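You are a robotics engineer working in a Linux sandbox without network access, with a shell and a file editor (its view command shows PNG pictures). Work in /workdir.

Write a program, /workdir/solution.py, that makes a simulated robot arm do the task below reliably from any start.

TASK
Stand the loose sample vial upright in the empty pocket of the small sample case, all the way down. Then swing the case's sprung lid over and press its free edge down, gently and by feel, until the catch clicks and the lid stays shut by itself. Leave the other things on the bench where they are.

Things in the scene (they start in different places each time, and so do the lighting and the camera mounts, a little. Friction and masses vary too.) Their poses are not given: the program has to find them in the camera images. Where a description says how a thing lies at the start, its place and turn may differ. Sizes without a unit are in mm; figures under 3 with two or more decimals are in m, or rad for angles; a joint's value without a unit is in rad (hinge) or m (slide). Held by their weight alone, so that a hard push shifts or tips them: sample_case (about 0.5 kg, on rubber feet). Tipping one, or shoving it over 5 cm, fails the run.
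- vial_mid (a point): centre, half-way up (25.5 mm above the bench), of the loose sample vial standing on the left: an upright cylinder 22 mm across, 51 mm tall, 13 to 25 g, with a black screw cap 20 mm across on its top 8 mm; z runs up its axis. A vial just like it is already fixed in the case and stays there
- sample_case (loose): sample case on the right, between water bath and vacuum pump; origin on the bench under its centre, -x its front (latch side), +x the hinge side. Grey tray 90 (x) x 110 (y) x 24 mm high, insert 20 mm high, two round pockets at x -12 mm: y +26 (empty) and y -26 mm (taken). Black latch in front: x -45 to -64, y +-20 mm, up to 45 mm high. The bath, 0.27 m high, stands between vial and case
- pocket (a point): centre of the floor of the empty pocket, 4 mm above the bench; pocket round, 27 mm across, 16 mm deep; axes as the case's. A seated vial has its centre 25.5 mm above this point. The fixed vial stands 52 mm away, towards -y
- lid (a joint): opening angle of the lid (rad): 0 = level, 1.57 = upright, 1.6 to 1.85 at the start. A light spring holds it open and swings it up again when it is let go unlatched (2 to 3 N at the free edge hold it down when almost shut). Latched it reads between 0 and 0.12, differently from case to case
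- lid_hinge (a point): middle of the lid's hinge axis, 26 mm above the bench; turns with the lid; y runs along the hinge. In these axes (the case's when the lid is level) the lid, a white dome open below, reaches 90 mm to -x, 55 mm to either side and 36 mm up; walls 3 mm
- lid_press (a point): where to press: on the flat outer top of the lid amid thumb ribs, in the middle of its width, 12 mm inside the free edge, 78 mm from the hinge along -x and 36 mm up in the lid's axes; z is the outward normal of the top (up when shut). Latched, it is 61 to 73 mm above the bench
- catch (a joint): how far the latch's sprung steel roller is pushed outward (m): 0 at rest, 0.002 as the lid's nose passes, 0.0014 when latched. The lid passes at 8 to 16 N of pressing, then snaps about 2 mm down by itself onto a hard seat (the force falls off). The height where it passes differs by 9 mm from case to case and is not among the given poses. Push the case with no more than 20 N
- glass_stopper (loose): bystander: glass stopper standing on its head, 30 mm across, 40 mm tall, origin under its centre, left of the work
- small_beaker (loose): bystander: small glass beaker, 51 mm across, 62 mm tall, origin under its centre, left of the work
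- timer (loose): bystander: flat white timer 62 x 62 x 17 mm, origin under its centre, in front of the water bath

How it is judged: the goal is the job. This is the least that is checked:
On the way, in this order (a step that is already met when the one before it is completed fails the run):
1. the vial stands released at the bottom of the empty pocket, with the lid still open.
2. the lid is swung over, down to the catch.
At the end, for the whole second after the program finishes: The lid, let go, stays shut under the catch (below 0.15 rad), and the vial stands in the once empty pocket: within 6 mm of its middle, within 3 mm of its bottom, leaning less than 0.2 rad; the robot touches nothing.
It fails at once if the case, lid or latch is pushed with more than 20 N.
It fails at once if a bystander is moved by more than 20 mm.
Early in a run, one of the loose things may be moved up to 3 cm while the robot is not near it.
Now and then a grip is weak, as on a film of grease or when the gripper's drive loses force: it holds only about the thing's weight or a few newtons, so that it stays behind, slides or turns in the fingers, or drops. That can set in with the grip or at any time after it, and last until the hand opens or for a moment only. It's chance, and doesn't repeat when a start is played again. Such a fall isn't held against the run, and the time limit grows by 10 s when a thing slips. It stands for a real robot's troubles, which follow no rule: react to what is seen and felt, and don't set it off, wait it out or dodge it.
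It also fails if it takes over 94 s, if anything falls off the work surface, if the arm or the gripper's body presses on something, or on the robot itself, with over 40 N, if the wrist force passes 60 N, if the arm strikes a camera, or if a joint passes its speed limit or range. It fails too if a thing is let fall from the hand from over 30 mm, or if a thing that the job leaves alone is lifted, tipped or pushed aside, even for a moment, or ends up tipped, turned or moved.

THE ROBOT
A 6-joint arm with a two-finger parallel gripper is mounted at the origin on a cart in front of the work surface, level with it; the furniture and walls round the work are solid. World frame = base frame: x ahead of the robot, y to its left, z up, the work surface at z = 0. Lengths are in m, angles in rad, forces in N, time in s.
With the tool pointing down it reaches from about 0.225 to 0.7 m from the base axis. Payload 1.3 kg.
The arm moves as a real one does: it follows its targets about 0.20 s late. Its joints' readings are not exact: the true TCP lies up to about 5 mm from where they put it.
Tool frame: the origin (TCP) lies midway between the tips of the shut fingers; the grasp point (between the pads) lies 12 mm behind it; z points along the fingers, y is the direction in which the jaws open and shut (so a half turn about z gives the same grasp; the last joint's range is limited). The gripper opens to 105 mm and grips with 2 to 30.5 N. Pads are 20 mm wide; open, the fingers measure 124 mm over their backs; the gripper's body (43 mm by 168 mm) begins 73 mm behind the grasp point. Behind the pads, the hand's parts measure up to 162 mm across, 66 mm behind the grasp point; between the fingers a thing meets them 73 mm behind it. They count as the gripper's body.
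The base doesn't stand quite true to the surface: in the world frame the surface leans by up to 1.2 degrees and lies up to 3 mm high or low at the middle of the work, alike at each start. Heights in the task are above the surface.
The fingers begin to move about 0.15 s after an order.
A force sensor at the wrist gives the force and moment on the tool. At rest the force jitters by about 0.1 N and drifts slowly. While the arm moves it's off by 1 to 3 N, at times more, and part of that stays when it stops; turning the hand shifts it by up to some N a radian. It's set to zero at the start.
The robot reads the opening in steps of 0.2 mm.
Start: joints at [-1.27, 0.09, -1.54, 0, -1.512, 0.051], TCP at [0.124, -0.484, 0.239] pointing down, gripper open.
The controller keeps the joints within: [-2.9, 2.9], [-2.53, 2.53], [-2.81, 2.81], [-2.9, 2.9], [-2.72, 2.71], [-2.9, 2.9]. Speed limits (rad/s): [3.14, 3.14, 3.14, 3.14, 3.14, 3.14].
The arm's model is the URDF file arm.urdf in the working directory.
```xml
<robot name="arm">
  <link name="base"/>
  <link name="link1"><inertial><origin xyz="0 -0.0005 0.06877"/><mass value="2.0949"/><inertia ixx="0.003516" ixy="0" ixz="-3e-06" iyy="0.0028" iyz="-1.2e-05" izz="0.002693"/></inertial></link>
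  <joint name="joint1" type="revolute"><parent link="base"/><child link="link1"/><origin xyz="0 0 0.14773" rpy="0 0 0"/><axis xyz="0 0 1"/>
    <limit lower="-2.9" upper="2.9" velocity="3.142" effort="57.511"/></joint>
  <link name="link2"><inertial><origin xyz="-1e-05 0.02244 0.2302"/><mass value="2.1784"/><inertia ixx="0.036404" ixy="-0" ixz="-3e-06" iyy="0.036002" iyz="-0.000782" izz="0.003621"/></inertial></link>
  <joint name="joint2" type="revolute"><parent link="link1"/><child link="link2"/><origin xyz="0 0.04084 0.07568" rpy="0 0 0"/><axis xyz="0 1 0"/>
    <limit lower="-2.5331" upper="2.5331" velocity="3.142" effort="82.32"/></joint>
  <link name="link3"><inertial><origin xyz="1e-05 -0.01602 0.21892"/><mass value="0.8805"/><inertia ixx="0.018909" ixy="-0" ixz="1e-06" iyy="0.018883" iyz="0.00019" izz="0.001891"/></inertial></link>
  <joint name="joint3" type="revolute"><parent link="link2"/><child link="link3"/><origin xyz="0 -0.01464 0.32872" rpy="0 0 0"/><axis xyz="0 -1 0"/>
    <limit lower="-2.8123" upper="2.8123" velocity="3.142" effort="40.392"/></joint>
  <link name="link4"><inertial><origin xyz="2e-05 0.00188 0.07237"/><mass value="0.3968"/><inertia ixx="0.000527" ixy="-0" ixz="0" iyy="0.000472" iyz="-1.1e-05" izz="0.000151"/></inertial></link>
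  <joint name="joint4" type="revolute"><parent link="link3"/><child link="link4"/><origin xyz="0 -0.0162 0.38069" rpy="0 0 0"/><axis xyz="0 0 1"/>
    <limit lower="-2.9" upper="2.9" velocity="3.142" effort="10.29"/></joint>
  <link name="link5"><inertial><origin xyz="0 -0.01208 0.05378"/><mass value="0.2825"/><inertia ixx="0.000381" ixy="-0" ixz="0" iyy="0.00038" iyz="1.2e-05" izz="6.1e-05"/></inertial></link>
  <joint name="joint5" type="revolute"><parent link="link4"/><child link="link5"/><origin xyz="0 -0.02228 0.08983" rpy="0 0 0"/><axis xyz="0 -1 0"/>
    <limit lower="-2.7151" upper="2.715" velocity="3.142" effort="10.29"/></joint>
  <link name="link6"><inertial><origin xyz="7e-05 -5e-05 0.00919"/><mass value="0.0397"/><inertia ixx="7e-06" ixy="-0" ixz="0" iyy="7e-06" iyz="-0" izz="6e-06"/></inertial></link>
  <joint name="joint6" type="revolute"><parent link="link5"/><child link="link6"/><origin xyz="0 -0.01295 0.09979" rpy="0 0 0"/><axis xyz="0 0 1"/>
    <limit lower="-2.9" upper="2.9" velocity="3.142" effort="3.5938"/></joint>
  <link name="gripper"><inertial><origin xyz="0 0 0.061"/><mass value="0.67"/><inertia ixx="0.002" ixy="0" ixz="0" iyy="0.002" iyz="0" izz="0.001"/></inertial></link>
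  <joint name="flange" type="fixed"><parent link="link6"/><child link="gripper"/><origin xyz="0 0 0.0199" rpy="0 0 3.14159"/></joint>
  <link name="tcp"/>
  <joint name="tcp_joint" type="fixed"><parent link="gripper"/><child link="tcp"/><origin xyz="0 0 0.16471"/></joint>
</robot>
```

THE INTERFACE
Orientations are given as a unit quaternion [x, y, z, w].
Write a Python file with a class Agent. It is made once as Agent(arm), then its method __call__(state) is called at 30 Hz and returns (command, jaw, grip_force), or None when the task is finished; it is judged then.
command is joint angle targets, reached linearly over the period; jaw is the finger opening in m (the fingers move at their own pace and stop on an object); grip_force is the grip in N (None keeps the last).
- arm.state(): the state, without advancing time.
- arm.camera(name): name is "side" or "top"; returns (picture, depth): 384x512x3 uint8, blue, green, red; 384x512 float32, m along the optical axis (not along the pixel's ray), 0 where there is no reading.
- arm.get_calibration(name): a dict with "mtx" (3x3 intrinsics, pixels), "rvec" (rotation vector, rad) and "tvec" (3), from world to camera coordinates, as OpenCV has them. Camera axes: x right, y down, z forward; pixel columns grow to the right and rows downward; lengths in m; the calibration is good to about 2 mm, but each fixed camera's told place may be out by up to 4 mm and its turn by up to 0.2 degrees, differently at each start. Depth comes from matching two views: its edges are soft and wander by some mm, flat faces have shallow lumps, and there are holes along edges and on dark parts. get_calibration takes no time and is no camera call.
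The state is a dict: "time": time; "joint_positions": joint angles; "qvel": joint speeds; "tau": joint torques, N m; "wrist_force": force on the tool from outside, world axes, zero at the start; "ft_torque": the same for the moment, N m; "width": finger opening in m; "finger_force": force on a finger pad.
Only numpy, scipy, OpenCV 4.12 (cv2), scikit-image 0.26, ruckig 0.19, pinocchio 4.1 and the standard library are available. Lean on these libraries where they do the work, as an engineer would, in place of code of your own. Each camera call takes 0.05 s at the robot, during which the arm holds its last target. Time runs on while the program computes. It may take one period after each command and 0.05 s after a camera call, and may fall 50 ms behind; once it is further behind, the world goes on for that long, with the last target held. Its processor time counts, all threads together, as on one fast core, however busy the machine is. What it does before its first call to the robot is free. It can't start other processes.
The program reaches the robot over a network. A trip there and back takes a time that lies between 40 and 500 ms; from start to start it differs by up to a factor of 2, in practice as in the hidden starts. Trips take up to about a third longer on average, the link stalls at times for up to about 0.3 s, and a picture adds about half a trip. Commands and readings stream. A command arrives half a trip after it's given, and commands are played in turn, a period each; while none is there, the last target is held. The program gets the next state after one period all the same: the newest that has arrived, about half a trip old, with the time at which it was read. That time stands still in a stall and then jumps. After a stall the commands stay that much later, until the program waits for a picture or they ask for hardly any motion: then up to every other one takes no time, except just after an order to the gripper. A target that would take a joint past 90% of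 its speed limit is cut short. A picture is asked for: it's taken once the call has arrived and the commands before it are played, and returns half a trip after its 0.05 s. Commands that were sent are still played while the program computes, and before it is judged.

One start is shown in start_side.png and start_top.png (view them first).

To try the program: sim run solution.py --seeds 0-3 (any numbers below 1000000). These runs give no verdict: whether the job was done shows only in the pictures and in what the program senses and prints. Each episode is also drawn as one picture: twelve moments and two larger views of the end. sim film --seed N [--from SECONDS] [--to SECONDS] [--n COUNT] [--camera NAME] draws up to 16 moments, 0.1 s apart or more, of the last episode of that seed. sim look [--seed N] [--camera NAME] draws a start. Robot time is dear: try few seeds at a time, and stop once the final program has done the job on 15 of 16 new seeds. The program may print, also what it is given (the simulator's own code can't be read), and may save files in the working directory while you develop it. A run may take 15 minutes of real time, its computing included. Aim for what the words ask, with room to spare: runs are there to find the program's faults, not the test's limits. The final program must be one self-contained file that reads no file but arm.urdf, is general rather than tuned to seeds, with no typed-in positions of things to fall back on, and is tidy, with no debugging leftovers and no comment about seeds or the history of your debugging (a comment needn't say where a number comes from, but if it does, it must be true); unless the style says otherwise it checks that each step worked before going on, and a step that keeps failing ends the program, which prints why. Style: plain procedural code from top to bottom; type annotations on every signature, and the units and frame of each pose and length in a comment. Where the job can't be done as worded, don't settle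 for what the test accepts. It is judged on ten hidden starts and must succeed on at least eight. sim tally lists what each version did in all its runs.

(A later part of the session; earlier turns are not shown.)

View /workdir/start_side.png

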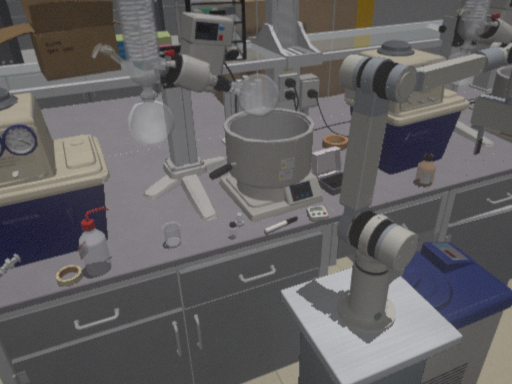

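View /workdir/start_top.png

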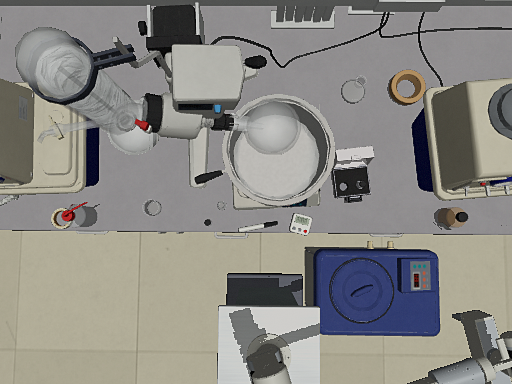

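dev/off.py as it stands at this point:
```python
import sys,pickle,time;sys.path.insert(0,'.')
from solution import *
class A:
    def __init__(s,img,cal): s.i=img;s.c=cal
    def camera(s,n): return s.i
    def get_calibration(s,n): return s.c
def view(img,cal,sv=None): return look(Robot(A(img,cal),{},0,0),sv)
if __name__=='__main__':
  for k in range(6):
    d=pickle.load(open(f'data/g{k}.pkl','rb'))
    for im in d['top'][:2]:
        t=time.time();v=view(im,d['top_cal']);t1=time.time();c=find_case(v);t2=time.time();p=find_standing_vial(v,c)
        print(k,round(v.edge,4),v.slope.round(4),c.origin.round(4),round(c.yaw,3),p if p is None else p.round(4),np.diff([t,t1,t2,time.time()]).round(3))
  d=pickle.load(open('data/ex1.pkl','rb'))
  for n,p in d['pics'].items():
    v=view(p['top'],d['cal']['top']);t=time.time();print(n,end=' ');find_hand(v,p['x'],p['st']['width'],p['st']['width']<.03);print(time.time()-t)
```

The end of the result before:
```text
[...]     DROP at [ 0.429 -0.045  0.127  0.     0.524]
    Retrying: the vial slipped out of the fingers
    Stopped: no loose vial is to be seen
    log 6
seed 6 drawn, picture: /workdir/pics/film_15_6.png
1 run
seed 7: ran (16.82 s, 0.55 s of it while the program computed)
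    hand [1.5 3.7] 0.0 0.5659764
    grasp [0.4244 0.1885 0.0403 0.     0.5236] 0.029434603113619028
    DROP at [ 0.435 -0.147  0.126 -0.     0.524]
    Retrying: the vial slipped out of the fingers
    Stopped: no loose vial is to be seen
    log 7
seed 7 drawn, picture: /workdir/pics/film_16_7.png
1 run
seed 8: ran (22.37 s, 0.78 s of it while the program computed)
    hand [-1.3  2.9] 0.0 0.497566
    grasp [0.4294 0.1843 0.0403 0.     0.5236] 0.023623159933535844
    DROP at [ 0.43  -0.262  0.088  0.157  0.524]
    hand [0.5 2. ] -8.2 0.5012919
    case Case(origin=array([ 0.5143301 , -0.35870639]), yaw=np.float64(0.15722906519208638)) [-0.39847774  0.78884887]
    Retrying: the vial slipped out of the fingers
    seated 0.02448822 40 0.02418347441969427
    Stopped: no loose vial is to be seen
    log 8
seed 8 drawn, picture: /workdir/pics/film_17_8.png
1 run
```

```bash
cd /workdir; cat > dev/last.py <<'E'
import sys;sys.path.insert(0,'dev')
from off import *
O=[]
for a in sys.argv[1:]:
    k,i=(a.split(':')+['-1'])[:2]
    d=pickle.load(open(f'data/r{k}.pkl','rb'));p=d['pics'][int(i)];v=view(p['img'],d['cal']['top'])
    im=(255*(p['img'][0][150:245,110:410]/255)**.8).astype('u1');h=np.nan_to_num(v.points[150:245,110:410,2],nan=-1)
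    hh=cv2.applyColorMap(np.clip((h+.005)/.06*255,0,255).astype('u1'),cv2.COLORMAP_TURBO)
    O.append(np.hstack([cv2.resize(x,None,fx=3.2,fy=3.2,interpolation=cv2.INTER_CUBIC) for x in(im,hh)]))
cv2.imwrite('dev/p.png',np.vstack(O))
E
python3 dev/last.py 5:3 5 6 7 8
```

View /workdir/dev/p.png

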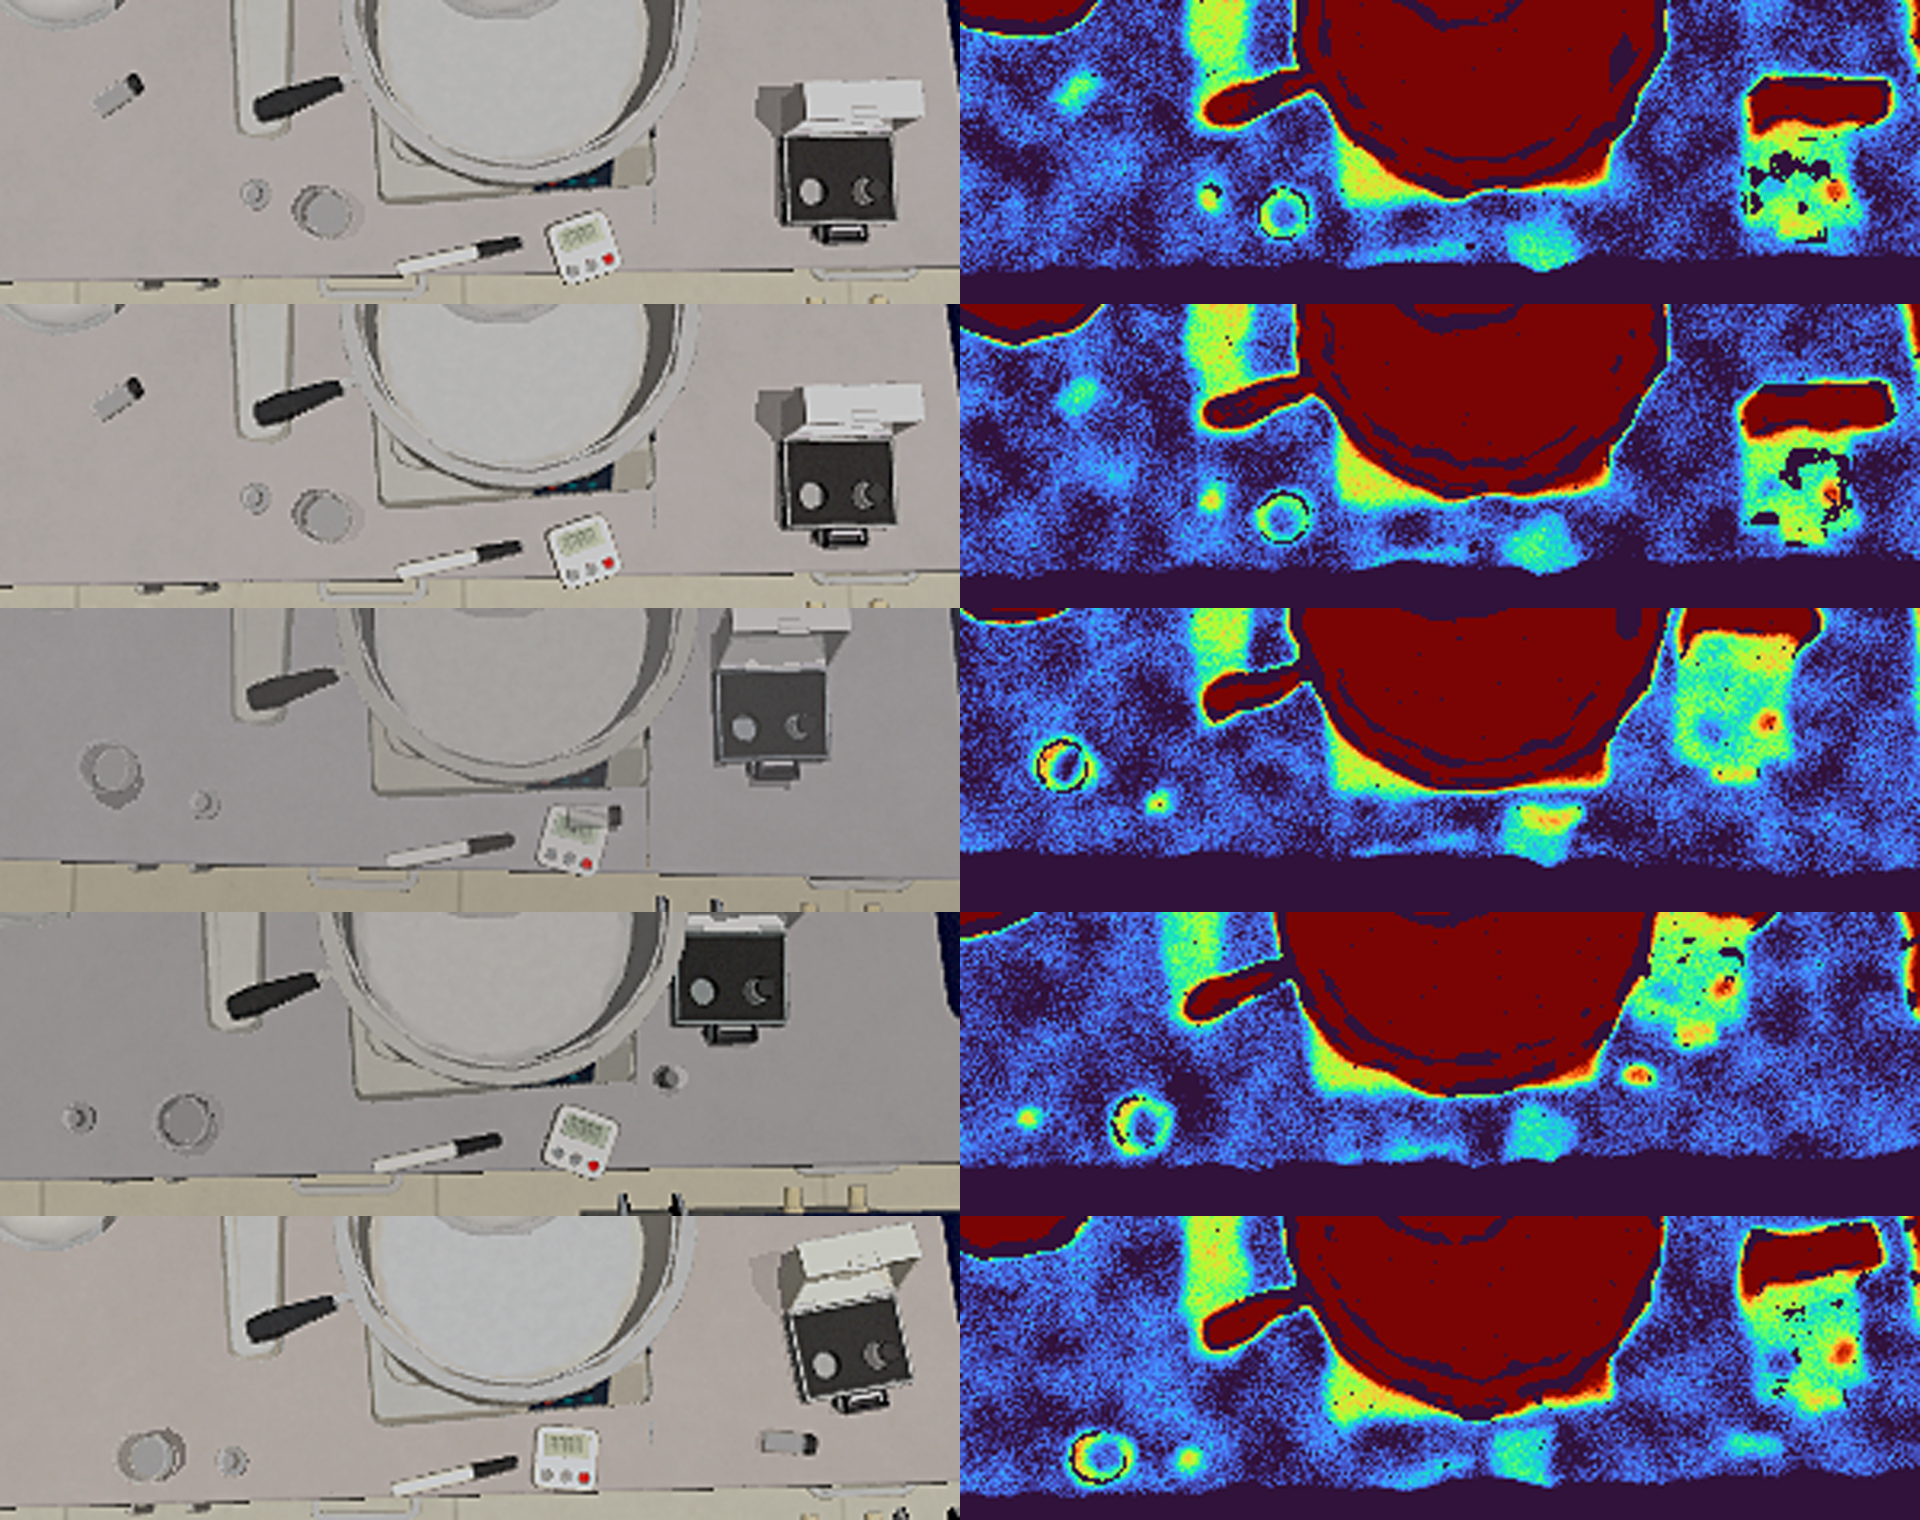

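```bash
cd /workdir; for s in $(seq 6 45); do sim look --seed $s --camera top >/dev/null; done; ls pics | head -5; python3 - <<'E'
import sys,glob;sys.path.insert(0,'/workdir/dev')
from off import *
print(glob.glob('pics/look*')[:3])
for k in (5,6,7,8):
    d=pickle.load(open(f'data/r{k}.pkl','rb'))
    for p in d['pics'][:2]:
        v=view(p['img'],d['cal']['top']);c=find_case(v);print(k,c,np.median(sample(v,v.shade,case_xy(c,[.02,0]+grid(.01,.03,.005)),.02)))
ims=[cv2.imread(f'pics/look_{s}.png') for s in range(6,46)];print(ims[0].shape)
ims=[cv2.resize(i[125:250,105:430],None,fx=1.45,fy=1.45) for i in ims]
cv2.imwrite('dev/p.png',np.vstack([np.hstack(ims[i:i+4]) for i in range(0,40,4)]))
E
```

View /workdir/dev/p.png

```text
film_13_1.png
film_13_2.png
film_13_3.png
film_13_4.png
film_14_5.png
['pics/look_22.png', 'pics/look_18.png', 'pics/look_12.png']
misfit -0.62
5 Case(origin=array([ 0.46757984, -0.34075595]), yaw=np.float64(-0.01827703099203183)) 0.20772679
misfit -0.61
5 Case(origin=array([ 0.46758374, -0.34061067]), yaw=np.float64(-0.018349528849862573)) 0.20598425
misfit -0.31
6 Case(origin=array([ 0.54312726, -0.28162691]), yaw=np.float64(0.034747317028293076)) 0.38315457
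misfit -0.3
6 Case(origin=array([ 0.5431696 , -0.28179024]), yaw=np.float64(0.034461374352634536)) 0.38661355
misfit -0.6
7 Case(origin=array([ 0.54463158, -0.26108076]), yaw=np.float64(-0.014963105142401973)) 0.20301972
misfit -0.55
7 Case(origin=array([ 0.56709081, -0.25274327]), yaw=np.float64(-0.016222387093918822)) 0.20135662
misfit -0.59
8 Case(origin=array([ 0.51433629, -0.35870711]), yaw=np.float64(0.15725061241107074)) 0.23890564
misfit -0.59
8 Case(origin=array([ 0.51430264, -0.35867602]), yaw=np.float64(0.1576990186250562)) 0.24025054
(384, 512, 3)
[ WARN:0@1.870] global loadsave.cpp:275 findDecoder imread_('pics/look_42.png'): can't open/read file: check file path/integrity
[ WARN:0@1.870] global loadsave.cpp:275 findDecoder imread_('pics/look_43.png'): can't open/read file: check file path/integrity
[ WARN:0@1.870] global loadsave.cpp:275 findDecoder imread_('pics/look_44.png'): can't open/read file: check file path/integrity
[ WARN:0@1.870] global loadsave.cpp:275 findDecoder imread_('pics/look_45.png'): can't open/read file: check file path/integrity
Traceback (most recent call last):
  File "<stdin>", line 9, in <module>
TypeError: 'NoneType' object is not subscriptable
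```

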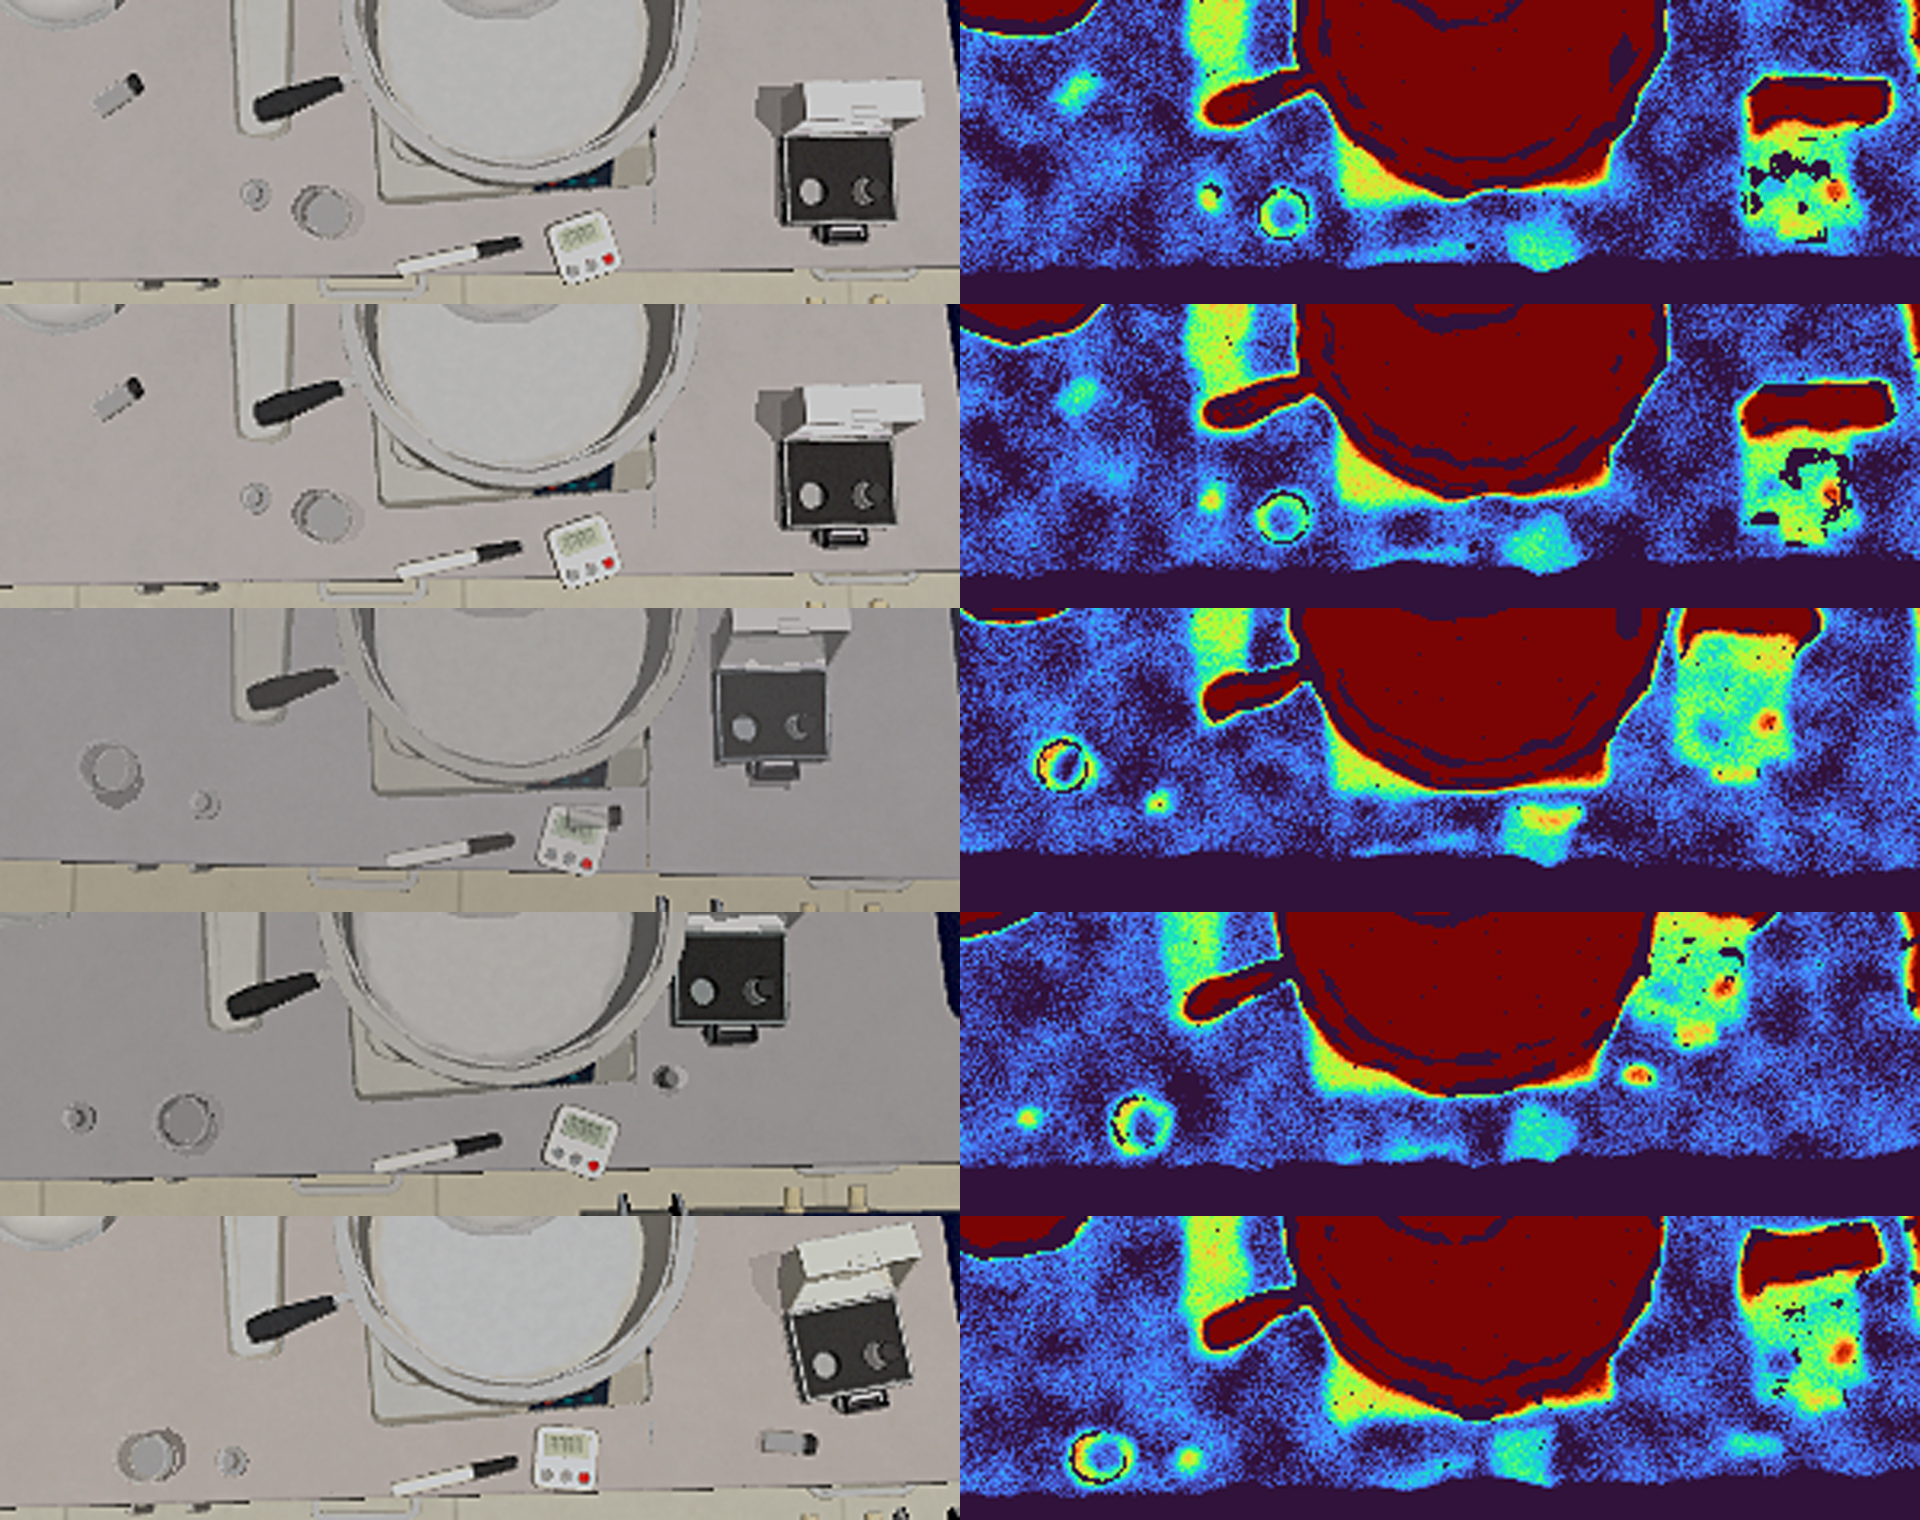

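```bash
cd /workdir; sim look --seed 42 --camera top; python3 - <<'E'
import cv2,numpy as np
ims=[cv2.imread(f'pics/look_{s}.png') for s in range(6,42)]
ims=[cv2.putText(cv2.resize(i[125:250,105:430],None,fx=1.45,fy=1.45),str(k+6),(200,30),0,.7,(0,0,255),2) for k,i in enumerate(ims)]
cv2.imwrite('dev/p.png',np.vstack([np.hstack(ims[i:i+4]) for i in range(0,36,4)]))
E
```

View /workdir/dev/p.png

```text
picture: /workdir/pics/look_42.png
```

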